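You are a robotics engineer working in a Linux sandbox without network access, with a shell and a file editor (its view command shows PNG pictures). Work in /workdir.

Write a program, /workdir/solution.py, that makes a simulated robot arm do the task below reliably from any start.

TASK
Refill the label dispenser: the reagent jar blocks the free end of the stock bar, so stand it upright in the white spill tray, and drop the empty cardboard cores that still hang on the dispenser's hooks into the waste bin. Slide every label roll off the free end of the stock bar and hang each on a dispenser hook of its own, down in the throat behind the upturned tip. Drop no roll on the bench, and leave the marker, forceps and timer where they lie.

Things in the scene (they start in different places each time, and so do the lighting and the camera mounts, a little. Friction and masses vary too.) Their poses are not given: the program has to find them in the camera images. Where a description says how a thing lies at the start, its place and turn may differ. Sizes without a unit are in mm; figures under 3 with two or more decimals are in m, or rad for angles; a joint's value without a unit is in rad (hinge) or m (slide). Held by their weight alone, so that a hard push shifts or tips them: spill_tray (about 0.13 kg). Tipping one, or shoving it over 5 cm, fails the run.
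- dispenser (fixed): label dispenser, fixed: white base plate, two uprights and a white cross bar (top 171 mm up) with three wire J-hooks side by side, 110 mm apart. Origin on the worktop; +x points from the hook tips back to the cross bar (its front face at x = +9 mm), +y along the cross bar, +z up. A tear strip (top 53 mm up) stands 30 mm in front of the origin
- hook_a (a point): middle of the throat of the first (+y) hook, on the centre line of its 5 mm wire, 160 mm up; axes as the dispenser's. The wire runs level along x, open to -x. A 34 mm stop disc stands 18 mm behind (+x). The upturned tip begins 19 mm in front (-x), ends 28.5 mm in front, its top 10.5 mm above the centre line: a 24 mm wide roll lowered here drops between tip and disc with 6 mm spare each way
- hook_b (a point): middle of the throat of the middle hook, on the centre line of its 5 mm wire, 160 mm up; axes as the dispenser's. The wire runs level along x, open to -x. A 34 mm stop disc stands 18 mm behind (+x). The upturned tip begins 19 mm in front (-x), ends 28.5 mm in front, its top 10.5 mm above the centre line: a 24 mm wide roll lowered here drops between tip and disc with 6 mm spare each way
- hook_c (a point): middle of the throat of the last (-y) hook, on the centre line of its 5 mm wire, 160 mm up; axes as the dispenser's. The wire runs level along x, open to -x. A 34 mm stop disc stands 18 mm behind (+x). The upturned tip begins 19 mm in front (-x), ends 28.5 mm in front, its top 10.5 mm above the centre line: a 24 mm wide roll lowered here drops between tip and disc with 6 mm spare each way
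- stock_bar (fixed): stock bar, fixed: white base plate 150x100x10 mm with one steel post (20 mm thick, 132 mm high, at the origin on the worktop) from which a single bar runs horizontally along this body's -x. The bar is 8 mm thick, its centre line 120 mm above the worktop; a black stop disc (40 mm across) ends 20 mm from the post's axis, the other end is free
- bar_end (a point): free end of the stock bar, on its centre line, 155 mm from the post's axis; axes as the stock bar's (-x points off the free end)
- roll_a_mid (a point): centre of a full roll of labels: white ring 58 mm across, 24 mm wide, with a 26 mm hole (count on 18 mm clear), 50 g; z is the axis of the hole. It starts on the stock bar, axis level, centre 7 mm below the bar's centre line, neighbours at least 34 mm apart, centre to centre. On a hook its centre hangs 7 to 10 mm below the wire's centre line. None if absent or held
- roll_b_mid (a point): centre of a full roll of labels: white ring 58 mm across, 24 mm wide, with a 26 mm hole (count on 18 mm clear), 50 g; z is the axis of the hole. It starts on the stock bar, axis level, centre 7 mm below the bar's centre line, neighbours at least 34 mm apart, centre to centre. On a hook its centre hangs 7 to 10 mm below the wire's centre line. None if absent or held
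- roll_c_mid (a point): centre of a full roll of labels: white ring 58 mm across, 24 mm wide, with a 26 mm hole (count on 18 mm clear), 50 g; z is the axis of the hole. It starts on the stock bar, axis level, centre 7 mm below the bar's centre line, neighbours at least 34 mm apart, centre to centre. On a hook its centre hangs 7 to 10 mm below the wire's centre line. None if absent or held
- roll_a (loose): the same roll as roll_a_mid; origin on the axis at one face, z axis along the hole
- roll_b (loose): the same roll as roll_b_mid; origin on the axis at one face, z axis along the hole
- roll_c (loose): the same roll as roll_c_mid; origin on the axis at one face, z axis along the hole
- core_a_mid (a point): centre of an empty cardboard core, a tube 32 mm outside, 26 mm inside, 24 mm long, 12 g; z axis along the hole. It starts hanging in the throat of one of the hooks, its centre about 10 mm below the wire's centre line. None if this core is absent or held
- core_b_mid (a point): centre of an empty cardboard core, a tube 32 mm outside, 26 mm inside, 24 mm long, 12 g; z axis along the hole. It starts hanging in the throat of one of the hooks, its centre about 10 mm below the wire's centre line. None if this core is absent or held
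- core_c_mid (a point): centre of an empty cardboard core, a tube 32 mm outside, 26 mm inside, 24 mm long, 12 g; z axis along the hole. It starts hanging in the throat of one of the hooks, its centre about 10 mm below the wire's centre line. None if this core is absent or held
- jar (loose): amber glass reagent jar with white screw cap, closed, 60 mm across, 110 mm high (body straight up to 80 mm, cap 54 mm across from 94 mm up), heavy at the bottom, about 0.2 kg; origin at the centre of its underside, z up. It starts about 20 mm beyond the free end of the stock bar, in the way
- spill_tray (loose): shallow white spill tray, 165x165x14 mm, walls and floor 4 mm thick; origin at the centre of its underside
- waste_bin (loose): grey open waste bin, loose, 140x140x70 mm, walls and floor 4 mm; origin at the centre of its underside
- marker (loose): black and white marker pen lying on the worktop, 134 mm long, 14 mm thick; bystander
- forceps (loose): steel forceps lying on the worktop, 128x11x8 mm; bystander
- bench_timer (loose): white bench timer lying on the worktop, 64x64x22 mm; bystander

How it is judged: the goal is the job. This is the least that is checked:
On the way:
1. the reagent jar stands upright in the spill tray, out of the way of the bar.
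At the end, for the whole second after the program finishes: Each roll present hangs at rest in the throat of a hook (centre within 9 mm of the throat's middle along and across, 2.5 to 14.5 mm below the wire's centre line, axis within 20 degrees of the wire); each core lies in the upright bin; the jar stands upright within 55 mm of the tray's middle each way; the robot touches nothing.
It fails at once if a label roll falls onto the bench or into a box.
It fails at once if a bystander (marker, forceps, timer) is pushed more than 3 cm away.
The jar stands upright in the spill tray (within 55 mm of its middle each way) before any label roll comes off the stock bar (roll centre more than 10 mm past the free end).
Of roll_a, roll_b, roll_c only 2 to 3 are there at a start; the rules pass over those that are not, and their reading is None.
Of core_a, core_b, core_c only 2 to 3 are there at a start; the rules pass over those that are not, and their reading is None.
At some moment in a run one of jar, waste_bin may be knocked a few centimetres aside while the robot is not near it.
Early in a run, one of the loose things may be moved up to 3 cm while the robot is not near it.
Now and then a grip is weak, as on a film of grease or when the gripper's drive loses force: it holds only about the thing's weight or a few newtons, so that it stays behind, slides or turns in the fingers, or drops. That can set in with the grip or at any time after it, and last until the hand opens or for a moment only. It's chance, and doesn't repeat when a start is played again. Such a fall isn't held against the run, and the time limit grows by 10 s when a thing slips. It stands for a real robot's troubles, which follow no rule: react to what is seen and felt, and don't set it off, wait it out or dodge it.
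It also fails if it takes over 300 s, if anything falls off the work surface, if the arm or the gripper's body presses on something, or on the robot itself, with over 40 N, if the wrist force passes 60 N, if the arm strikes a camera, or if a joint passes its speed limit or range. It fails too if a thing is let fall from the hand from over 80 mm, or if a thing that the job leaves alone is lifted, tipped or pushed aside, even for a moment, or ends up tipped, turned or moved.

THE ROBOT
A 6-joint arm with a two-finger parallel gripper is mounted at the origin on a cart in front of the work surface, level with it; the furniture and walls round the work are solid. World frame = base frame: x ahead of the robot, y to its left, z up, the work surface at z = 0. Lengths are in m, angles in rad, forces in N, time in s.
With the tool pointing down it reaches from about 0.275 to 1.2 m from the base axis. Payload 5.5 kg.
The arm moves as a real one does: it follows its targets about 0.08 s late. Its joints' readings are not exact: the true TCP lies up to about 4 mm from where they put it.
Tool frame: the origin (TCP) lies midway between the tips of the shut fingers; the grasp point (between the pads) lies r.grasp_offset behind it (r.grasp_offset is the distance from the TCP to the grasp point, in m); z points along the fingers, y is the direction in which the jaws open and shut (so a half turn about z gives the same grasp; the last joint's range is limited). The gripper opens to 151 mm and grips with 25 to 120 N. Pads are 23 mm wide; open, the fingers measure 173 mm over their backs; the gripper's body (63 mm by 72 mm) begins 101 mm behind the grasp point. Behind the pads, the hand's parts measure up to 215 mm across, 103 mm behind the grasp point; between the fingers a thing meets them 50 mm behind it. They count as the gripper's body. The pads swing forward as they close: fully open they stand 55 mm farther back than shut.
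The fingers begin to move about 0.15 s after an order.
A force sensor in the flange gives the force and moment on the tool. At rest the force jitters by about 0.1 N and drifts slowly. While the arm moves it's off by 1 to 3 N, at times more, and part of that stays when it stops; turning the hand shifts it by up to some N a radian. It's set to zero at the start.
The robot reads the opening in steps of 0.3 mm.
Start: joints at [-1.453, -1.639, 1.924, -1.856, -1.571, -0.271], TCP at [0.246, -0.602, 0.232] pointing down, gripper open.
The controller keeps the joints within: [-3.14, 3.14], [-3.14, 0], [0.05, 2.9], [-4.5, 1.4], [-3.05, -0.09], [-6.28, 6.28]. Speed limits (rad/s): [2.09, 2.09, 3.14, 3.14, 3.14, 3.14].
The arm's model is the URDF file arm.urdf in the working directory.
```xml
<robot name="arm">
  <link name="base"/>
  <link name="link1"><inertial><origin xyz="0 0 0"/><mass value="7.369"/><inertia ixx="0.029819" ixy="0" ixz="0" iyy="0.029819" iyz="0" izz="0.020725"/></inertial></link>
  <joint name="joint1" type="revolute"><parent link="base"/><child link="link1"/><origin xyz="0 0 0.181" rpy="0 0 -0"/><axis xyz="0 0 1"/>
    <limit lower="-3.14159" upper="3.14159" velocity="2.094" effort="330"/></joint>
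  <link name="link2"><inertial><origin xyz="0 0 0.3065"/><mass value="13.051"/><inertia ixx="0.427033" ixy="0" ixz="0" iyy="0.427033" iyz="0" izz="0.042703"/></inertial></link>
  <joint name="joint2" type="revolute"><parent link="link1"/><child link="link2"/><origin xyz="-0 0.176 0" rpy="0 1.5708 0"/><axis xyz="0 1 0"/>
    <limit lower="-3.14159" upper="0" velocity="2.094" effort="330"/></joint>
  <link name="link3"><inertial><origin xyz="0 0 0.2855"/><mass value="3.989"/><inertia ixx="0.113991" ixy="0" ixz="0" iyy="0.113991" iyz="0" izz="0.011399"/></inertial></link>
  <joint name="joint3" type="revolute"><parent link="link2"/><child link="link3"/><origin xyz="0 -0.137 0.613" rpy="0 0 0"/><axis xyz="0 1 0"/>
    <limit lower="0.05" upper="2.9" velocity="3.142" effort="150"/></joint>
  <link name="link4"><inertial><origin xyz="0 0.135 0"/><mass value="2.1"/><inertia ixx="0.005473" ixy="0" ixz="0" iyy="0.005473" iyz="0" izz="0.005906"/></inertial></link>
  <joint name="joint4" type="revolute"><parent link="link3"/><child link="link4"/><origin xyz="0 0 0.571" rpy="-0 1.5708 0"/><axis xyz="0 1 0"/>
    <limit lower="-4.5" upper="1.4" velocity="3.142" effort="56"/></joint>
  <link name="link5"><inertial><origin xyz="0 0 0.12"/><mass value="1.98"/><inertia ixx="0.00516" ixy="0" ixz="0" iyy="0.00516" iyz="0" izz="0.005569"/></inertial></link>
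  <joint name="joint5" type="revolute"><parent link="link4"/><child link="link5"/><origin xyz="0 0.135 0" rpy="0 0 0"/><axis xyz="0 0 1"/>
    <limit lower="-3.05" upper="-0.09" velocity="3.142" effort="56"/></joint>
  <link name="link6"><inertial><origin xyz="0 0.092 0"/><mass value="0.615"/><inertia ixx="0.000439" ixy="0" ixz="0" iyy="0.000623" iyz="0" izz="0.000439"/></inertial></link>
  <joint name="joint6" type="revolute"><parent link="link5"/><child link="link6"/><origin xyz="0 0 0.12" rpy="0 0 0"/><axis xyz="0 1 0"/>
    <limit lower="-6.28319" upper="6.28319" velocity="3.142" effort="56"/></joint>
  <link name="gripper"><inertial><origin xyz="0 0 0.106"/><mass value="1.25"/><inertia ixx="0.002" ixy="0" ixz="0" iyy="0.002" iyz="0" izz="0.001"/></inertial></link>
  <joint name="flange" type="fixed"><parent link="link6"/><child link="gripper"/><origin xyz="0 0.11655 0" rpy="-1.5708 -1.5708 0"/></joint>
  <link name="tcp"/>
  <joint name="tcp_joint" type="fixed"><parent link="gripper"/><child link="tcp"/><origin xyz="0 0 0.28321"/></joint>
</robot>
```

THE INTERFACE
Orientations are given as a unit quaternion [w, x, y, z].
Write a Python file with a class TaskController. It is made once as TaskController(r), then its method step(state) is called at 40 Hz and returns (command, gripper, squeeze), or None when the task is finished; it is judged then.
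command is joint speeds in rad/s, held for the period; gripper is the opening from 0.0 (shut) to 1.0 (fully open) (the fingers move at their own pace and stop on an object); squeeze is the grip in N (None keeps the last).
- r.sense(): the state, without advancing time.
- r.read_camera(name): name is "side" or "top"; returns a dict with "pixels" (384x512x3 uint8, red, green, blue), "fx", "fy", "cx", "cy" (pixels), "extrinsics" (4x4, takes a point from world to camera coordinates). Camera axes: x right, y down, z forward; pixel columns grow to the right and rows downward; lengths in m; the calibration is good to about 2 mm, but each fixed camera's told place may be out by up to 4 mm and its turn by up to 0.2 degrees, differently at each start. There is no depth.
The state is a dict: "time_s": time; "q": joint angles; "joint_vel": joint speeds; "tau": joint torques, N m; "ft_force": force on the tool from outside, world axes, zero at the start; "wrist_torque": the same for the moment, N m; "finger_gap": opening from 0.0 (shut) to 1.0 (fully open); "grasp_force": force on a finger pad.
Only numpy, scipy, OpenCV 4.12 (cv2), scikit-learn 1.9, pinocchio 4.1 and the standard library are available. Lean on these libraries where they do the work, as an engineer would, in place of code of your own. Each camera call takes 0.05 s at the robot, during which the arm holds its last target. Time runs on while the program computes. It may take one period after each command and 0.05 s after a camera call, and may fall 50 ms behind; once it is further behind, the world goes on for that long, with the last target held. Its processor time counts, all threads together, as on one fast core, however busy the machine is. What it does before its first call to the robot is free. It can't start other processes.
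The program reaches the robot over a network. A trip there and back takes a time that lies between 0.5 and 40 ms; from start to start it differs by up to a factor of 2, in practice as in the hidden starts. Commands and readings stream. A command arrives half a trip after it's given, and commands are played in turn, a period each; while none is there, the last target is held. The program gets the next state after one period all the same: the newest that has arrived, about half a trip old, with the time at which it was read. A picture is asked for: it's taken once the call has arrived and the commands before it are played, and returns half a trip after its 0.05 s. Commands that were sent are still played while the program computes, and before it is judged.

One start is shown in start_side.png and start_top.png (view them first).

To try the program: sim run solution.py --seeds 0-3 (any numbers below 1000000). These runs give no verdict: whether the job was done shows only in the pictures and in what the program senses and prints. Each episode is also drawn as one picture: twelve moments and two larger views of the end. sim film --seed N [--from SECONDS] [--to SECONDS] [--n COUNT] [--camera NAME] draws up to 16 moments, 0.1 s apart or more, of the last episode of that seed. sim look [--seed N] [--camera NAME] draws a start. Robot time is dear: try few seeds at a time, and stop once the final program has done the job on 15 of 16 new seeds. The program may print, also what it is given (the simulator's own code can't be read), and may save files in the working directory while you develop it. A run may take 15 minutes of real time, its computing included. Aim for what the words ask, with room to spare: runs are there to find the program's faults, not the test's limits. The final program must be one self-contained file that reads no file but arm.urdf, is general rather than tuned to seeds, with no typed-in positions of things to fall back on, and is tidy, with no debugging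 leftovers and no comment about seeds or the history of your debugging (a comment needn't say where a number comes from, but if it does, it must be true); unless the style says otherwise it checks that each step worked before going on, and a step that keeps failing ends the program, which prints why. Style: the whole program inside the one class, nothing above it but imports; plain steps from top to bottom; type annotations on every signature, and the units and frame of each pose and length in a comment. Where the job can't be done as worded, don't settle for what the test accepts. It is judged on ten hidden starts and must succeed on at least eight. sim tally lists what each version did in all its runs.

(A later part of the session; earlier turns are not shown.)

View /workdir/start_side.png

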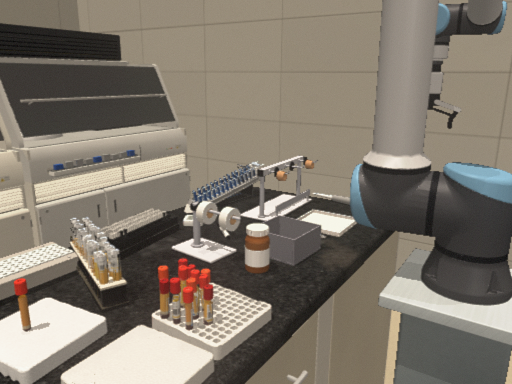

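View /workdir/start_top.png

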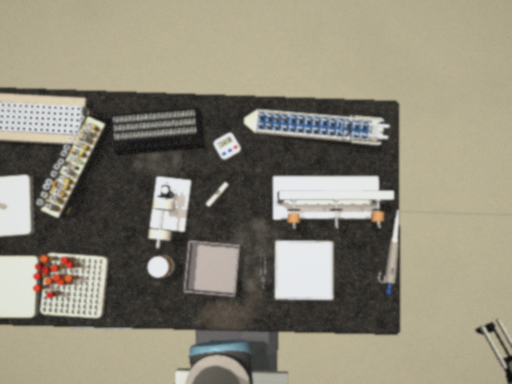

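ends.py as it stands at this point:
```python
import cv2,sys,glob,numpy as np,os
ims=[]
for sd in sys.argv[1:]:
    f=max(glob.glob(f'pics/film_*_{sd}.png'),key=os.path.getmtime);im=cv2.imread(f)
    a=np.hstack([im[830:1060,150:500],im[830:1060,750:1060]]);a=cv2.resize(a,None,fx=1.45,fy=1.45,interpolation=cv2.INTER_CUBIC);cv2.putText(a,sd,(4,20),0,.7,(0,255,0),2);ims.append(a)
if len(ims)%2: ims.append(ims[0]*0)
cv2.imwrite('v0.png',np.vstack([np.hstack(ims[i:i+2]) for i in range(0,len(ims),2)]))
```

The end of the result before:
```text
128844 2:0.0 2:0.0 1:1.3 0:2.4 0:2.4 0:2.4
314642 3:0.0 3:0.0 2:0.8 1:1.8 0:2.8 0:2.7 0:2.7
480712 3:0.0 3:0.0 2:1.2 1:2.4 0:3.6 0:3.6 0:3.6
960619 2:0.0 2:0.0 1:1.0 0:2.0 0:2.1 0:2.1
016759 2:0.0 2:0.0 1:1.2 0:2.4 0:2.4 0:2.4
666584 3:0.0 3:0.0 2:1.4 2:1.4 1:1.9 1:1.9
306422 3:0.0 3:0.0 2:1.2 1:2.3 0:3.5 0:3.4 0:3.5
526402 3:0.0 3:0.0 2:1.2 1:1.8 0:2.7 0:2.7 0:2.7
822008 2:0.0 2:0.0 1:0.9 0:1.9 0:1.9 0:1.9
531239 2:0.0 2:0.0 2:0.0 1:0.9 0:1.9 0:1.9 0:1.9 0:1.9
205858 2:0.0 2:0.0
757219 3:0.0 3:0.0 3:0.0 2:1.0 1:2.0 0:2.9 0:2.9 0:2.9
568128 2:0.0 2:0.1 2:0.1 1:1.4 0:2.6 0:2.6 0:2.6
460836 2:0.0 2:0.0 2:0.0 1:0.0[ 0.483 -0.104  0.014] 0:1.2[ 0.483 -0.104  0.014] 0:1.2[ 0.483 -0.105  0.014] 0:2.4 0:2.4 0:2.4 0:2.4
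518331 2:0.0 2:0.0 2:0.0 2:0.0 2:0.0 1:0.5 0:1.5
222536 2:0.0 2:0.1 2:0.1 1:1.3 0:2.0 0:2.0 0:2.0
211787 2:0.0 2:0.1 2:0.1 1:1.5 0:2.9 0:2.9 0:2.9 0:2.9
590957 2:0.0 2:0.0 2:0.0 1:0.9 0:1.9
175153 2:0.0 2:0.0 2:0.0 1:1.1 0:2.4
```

```bash
cd /workdir; md5sum solution.py; sim run solution.py --seeds 300-303 | grep -v -e felt -e drawn; sim run solution.py --seeds 304-307 | grep -v -e 'from where it was seen' -e drawn; python ends.py 300 301 302 303 304 305 306 307
```

View /workdir/v0.png

```text
d6dfc8d57e4c6ce1f903b255b9096d82  solution.py
seed 300: ran (147.71 s, 6.39 s of it while the program computed)
  peaks (forces smoothed over 0.04 s; joint_speed as a share of its limit): {'wrist_N': 10.74, 'joint_speed': 0.72}
  printed:
     27.5 s  the grip gave way: 19 N at a gap of 53 mm
     50.1 s  the jar stands in the tray
    107.1 s  3 cores lie in the bin
    125.8 s  a roll hangs on hook a
    145.6 s  a roll hangs on hook b
    145.6 s  done
seed 301: ran (158.85 s, 6.5 s of it while the program computed)
  peaks (forces smoothed over 0.04 s; joint_speed as a share of its limit): {'wrist_N': 12.23, 'joint_speed': 0.72}
  printed:
     37.1 s  the jar stands in the tray
     94.7 s  3 cores lie in the bin
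    114.6 s  a roll hangs on hook a
    135.2 s  a roll hangs on hook b
    156.7 s  a roll hangs on hook c
    156.7 s  done
seed 302: ran (163.92 s, 7.34 s of it while the program computed)
  peaks (forces smoothed over 0.04 s; joint_speed as a share of its limit): {'wrist_N': 10.34, 'joint_speed': 0.72}
  printed:
     34.3 s  the jar stands in the tray
     91.4 s  3 cores lie in the bin
    110.8 s  a roll hangs on hook a
    131.0 s  a roll hangs on hook b
    137.1 s  the grip gave way: 20 N at a gap of 57 mm
    161.8 s  a roll hangs on hook c
    161.8 s  done
seed 303: ran (152.39 s, 6.6 s of it while the program computed)
  peaks (forces smoothed over 0.04 s; joint_speed as a share of its limit): {'wrist_N': 10.37, 'joint_speed': 0.72}
  printed:
     35.9 s  the jar stands in the tray
     94.1 s  3 cores lie in the bin
    101.5 s  the roll sits [-4.  0.  3.] mm and 0 degrees off in the fingers
    111.7 s  a roll hangs on hook a
    130.5 s  a roll hangs on hook b
    139.8 s  the roll sits [-4.  0.  2.] mm and 0 degrees off in the fingers
    150.3 s  a roll hangs on hook c
    150.3 s  done
4 run
seed 304: ran (121.97 s, 5.26 s of it while the program computed)
  peaks (forces smoothed over 0.04 s; joint_speed as a share of its limit): {'wrist_N': 11.96, 'joint_speed': 0.72}
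  printed:
     35.5 s  the jar stands in the tray
     79.8 s  2 cores lie in the bin
     99.0 s  a roll hangs on hook a
    119.8 s  a roll hangs on hook b
    119.8 s  done
seed 305: ran (133.3 s, 5.83 s of it while the program computed)
  peaks (forces smoothed over 0.04 s; joint_speed as a share of its limit): {'wrist_N': 11.8, 'joint_speed': 0.72}
  printed:
     34.7 s  the jar stands in the tray
     91.7 s  3 cores lie in the bin
    110.6 s  a roll hangs on hook a
    131.2 s  a roll hangs on hook b
    131.2 s  done
seed 306: ran (129.34 s, 5.25 s of it while the program computed)
  peaks (forces smoothed over 0.04 s; joint_speed as a share of its limit): {'wrist_N': 14.24, 'joint_speed': 0.72}
  printed:
     37.6 s  the jar stands in the tray
     85.9 s  2 cores lie in the bin
    105.9 s  a roll hangs on hook a
    127.2 s  a roll hangs on hook b
    127.2 s  done
seed 307: ran (160.55 s, 6.49 s of it while the program computed)
  peaks (forces smoothed over 0.04 s; joint_speed as a share of its limit): {'wrist_N': 12.66, 'joint_speed': 0.72}
  printed:
     36.8 s  the jar stands in the tray
     95.6 s  3 cores lie in the bin
    116.3 s  a roll hangs on hook a
    125.4 s  the roll sits [5. 0. 1.] mm and 0 degrees off in the fingers
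    136.8 s  a roll hangs on hook b
    158.4 s  a roll hangs on hook c
    158.4 s  done
4 run
```

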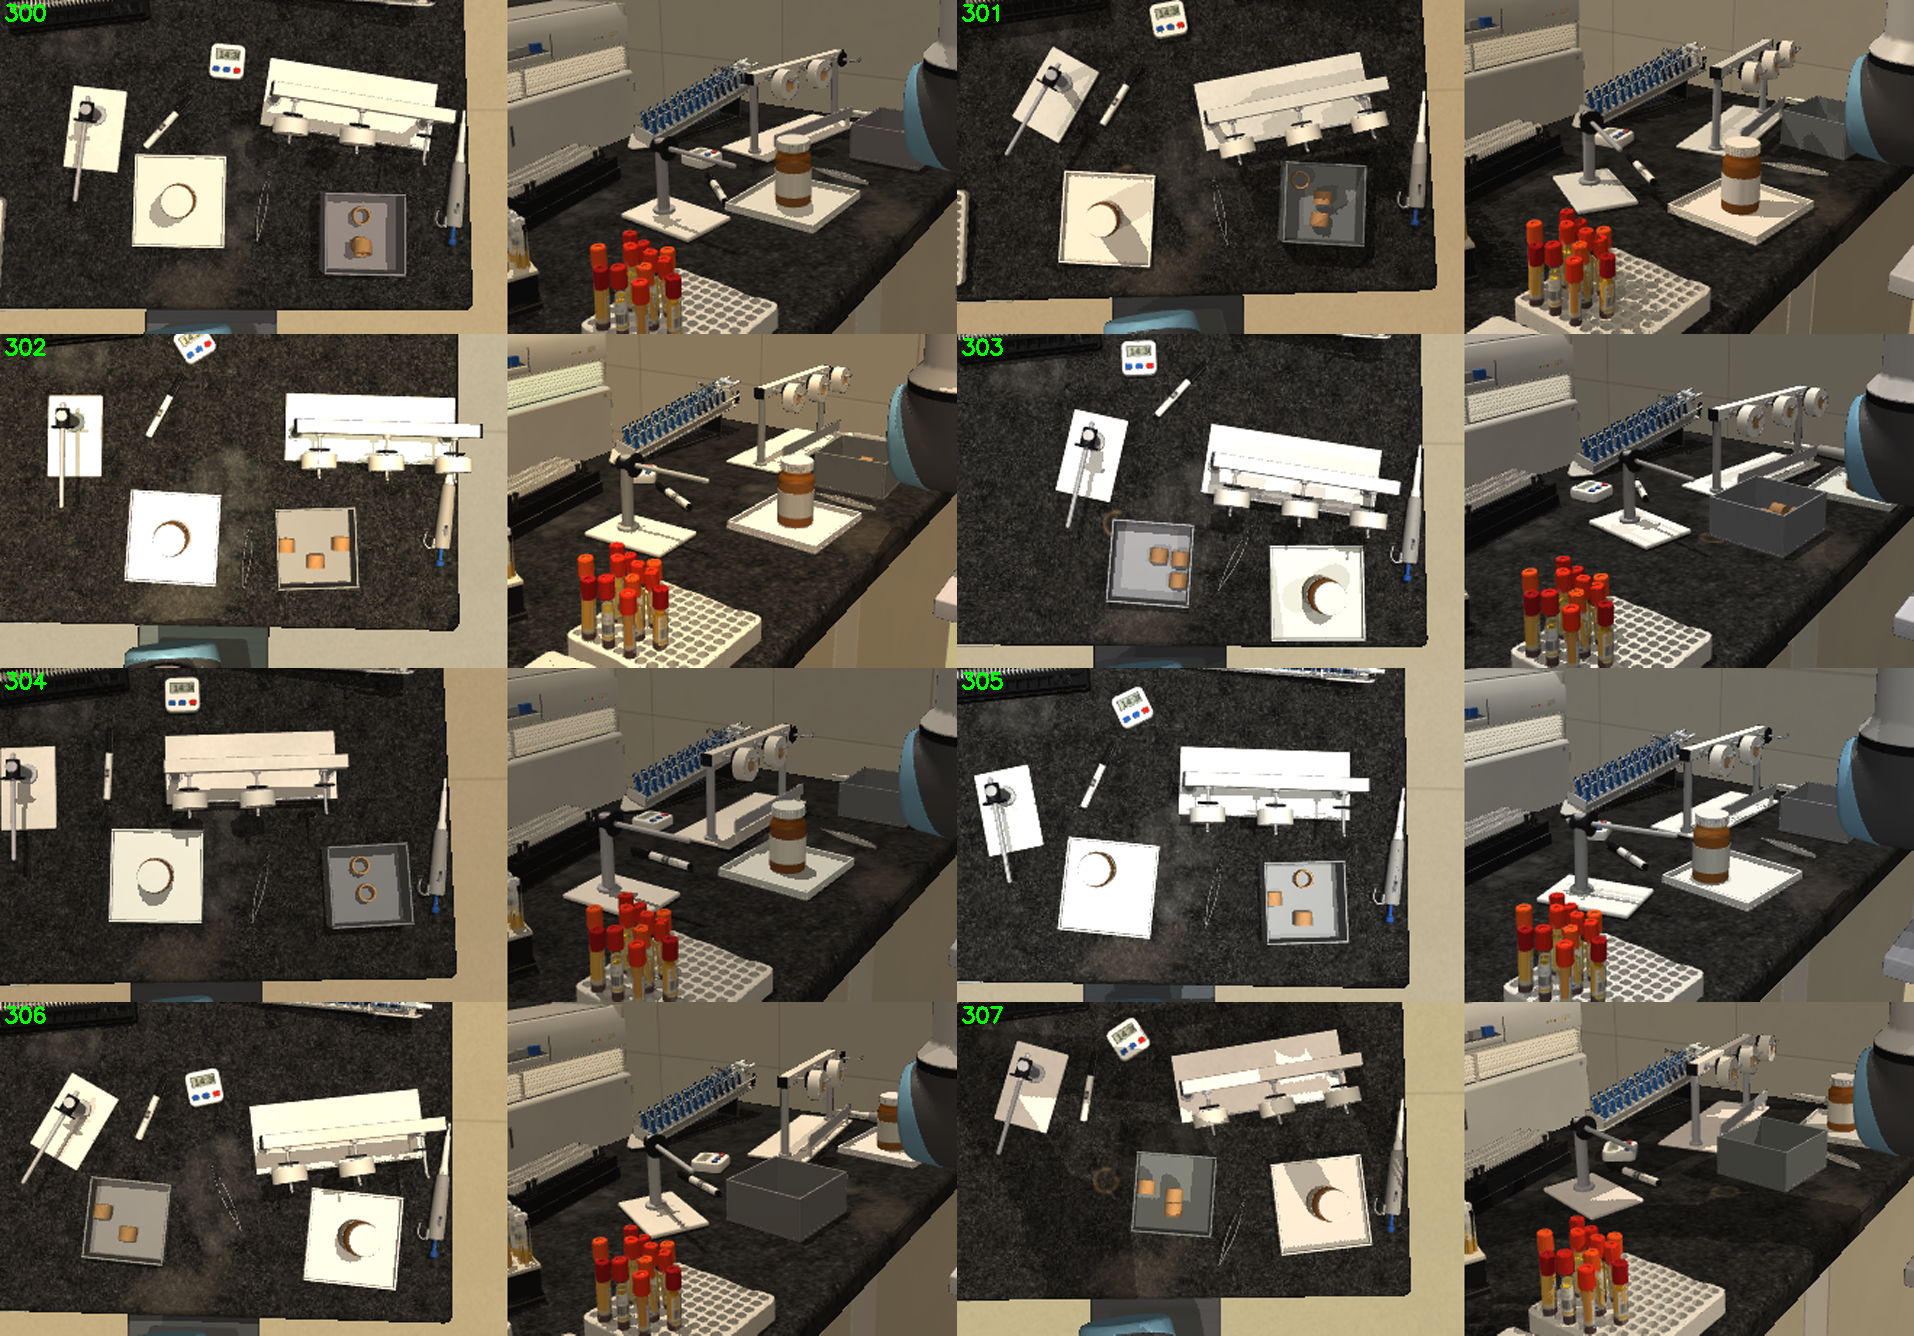

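```bash
cd /workdir; md5sum solution.py; sim film --seed 300 --from 75 --to 108 --n 4 --camera top; python - <<'E'
import cv2,glob,os
im=cv2.imread(max(glob.glob('pics/film_*_300.png'),key=os.path.getmtime))
cv2.imwrite('v1.png',cv2.resize(im[950:1035,355:445],None,fx=9,fy=9,interpolation=cv2.INTER_CUBIC))
E
sim run solution.py --seeds 308-311 | grep -v -e 'from where it was seen' -e drawn; sim run solution.py --seeds 312-315 | grep -v -e 'from where it was seen' -e drawn; python ends.py 308 309 310 311 312 313 314 315
```

View /workdir/v1.png

View /workdir/v0.png

```text
d6dfc8d57e4c6ce1f903b255b9096d82  solution.py
picture: /workdir/pics/part_1_300.png
seed 308: ran (121.93 s, 5.46 s of it while the program computed)
  peaks (forces smoothed over 0.04 s; joint_speed as a share of its limit): {'wrist_N': 9.99, 'joint_speed': 0.72}
  printed:
     36.6 s  the jar stands in the tray
     80.5 s  2 cores lie in the bin
     99.6 s  a roll hangs on hook a
    119.8 s  a roll hangs on hook b
    119.8 s  done
seed 309: ran (136.64 s, 5.98 s of it while the program computed)
  peaks (forces smoothed over 0.04 s; joint_speed as a share of its limit): {'wrist_N': 12.25, 'joint_speed': 0.72}
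  printed:
     36.3 s  the jar stands in the tray
     95.2 s  3 cores lie in the bin
    114.1 s  a roll hangs on hook a
    134.5 s  a roll hangs on hook b
    134.5 s  done
seed 310: ran (141.45 s, 5.91 s of it while the program computed)
  peaks (forces smoothed over 0.04 s; joint_speed as a share of its limit): {'wrist_N': 9.17, 'joint_speed': 0.72}
  printed:
     37.3 s  the jar stands in the tray
     98.0 s  3 cores lie in the bin
    117.8 s  a roll hangs on hook a
    139.3 s  a roll hangs on hook b
    139.3 s  done
seed 311: ran (125.19 s, 5.41 s of it while the program computed)
  peaks (forces smoothed over 0.04 s; joint_speed as a share of its limit): {'wrist_N': 15.3, 'joint_speed': 0.72}
  printed:
     36.7 s  the jar stands in the tray
     82.6 s  2 cores lie in the bin
    102.3 s  a roll hangs on hook a
    123.1 s  a roll hangs on hook b
    123.1 s  done
4 run
seed 312: ran (155.6 s, 6.69 s of it while the program computed)
  peaks (forces smoothed over 0.04 s; joint_speed as a share of its limit): {'wrist_N': 11.8, 'joint_speed': 0.72}
  printed:
     36.6 s  the jar stands in the tray
     94.8 s  3 cores lie in the bin
    113.5 s  a roll hangs on hook a
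    132.9 s  a roll hangs on hook b
    153.5 s  a roll hangs on hook c
    153.5 s  done
seed 313: ran (140.74 s, 6.09 s of it while the program computed)
  peaks (forces smoothed over 0.04 s; joint_speed as a share of its limit): {'wrist_N': 11.57, 'joint_speed': 0.72}
  printed:
     36.2 s  the jar stands in the tray
     80.1 s  2 cores lie in the bin
     98.7 s  a roll hangs on hook a
    118.1 s  a roll hangs on hook b
    138.7 s  a roll hangs on hook c
    138.7 s  done
seed 314: ran (126.74 s, 5.42 s of it while the program computed)
  peaks (forces smoothed over 0.04 s; joint_speed as a share of its limit): {'wrist_N': 14.41, 'joint_speed': 0.72}
  printed:
     38.0 s  the jar stands in the tray
     84.9 s  2 cores lie in the bin
    104.5 s  a roll hangs on hook a
    124.6 s  a roll hangs on hook b
    124.6 s  done
seed 315: ran (146.78 s, 6.13 s of it while the program computed)
  peaks (forces smoothed over 0.04 s; joint_speed as a share of its limit): {'wrist_N': 12.16, 'joint_speed': 0.72}
  printed:
     38.5 s  the jar stands in the tray
     83.6 s  2 cores lie in the bin
    103.0 s  a roll hangs on hook a
    123.4 s  a roll hangs on hook b
    144.7 s  a roll hangs on hook c
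    144.7 s  done
4 run
```

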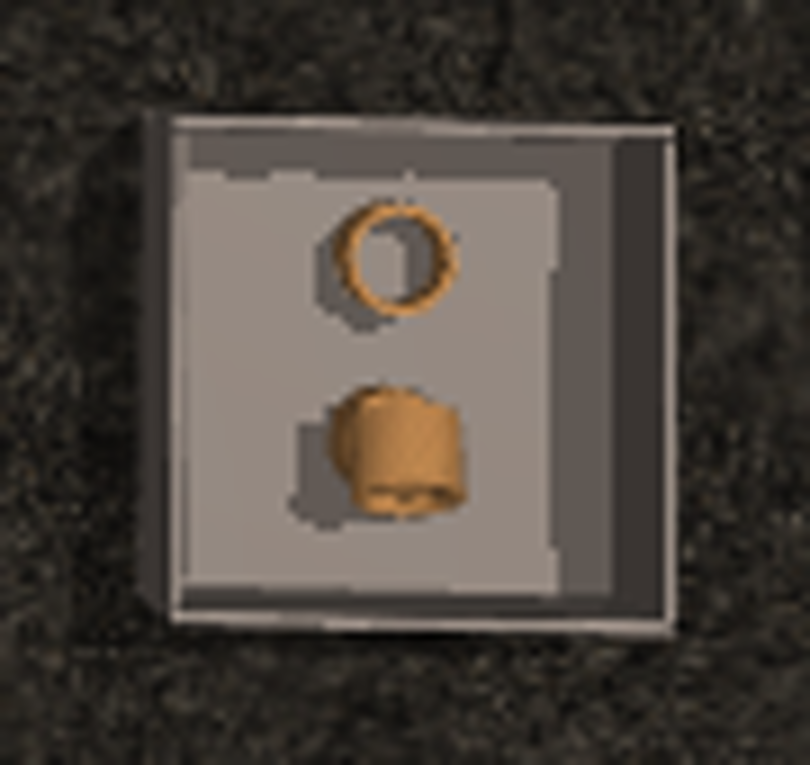

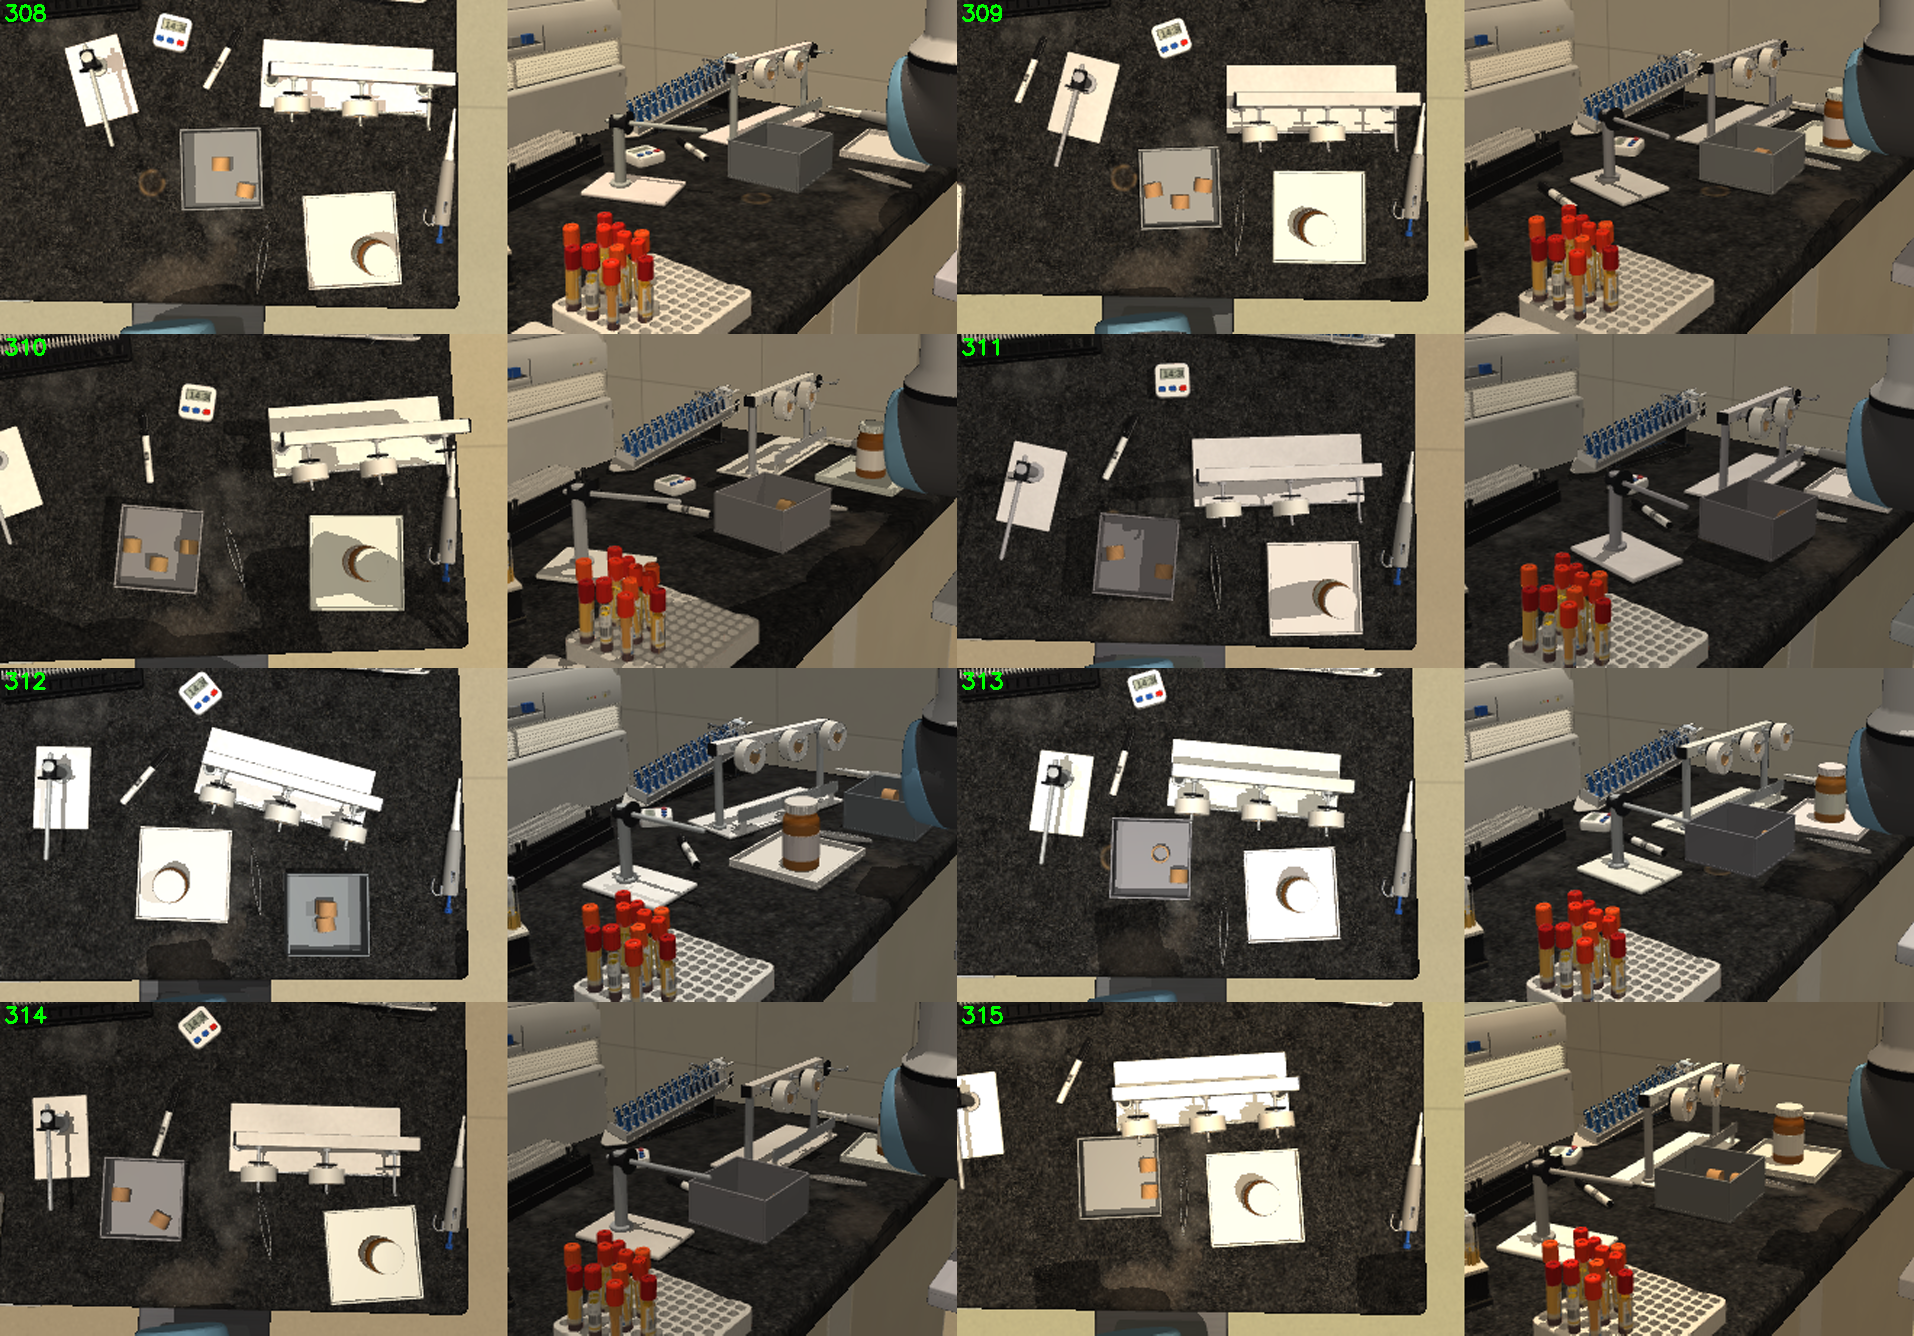

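```bash
cd /workdir; sim tally | tail -40; md5sum solution.py; rm -rf data logs old __pycache__ dev.py baseline.py probe.py per.py m.py m2.py o[0-9].py off.py lg.py v.py ends.py v[0-9].png poses.pkl wrap.txt inj.txt; ls; grep -niE 'seed|debug|todo' solution.py
```

```text
versions 1-1: 4 runs
version 2, probe.py: 20 runs, on seeds 4-23; peak wrist force 0 N, highest fall 0 mm, largest shift of a thing to be left alone 0 mm
version 3, dev.py: 9 runs, on seeds 0-8; peak wrist force 60 N, highest fall 28 mm, largest shift of a thing to be left alone 9 mm
version 4, dev.py: 4 runs, on seeds 9-12; peak wrist force 5 N, highest fall 0 mm, largest shift of a thing to be left alone 0 mm
version 5, dev.py: 4 runs, on seeds 9-12; peak wrist force 28 N, highest fall 27 mm, largest shift of a thing to be left alone 0 mm
version 6, dev.py: 1 runs, on seeds 11; peak wrist force 82 N, highest fall 0 mm, largest shift of a thing to be left alone 0 mm
version 7, dev.py: 1 runs, on seeds 4; peak wrist force 12 N, highest fall 21 mm, largest shift of a thing to be left alone 0 mm
version 8, dev.py: 2 runs, on seeds 11-12; peak wrist force 16 N, highest fall 25 mm, largest shift of a thing to be left alone 0 mm
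version 9, dev.py: 2 runs, on seeds 8,11; peak wrist force 39 N, highest fall 27 mm, largest shift of a thing to be left alone 9 mm
version 10, solution.py: 4 runs, on seeds 100-103; peak wrist force 12 N, highest fall 28 mm, largest shift of a thing to be left alone 0 mm
version 11, solution.py: 4 runs, on seeds 200-203; peak wrist force 13 N, highest fall 28 mm, largest shift of a thing to be left alone 0 mm
version 12, dev.py: 1 runs, on seeds 202; peak wrist force 13 N, highest fall 26 mm, largest shift of a thing to be left alone 0 mm
version 13, solution.py as it stands: 16 runs, on seeds 300-315; peak wrist force 15 N, highest fall 27 mm, largest shift of a thing to be left alone 0 mm
d6dfc8d57e4c6ce1f903b255b9096d82  solution.py
arm.urdf
pics
solution.py
start_side.png
start_top.png
```

```bash
cd /workdir; sim film --seed 8 --from 0 --to 86 --n 16 --camera top
```

```text
picture: /workdir/pics/part_2_8.png
```

View /workdir/pics/part_2_8.png

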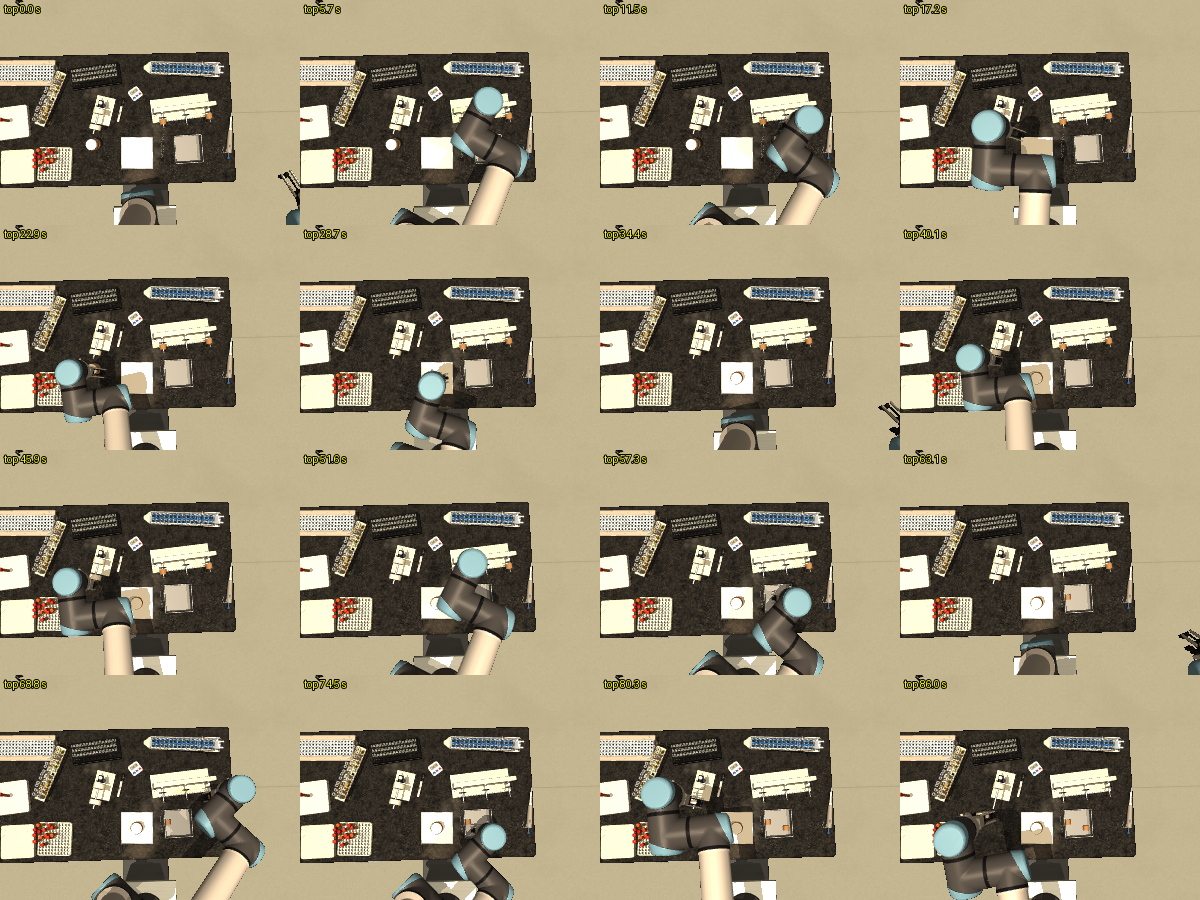

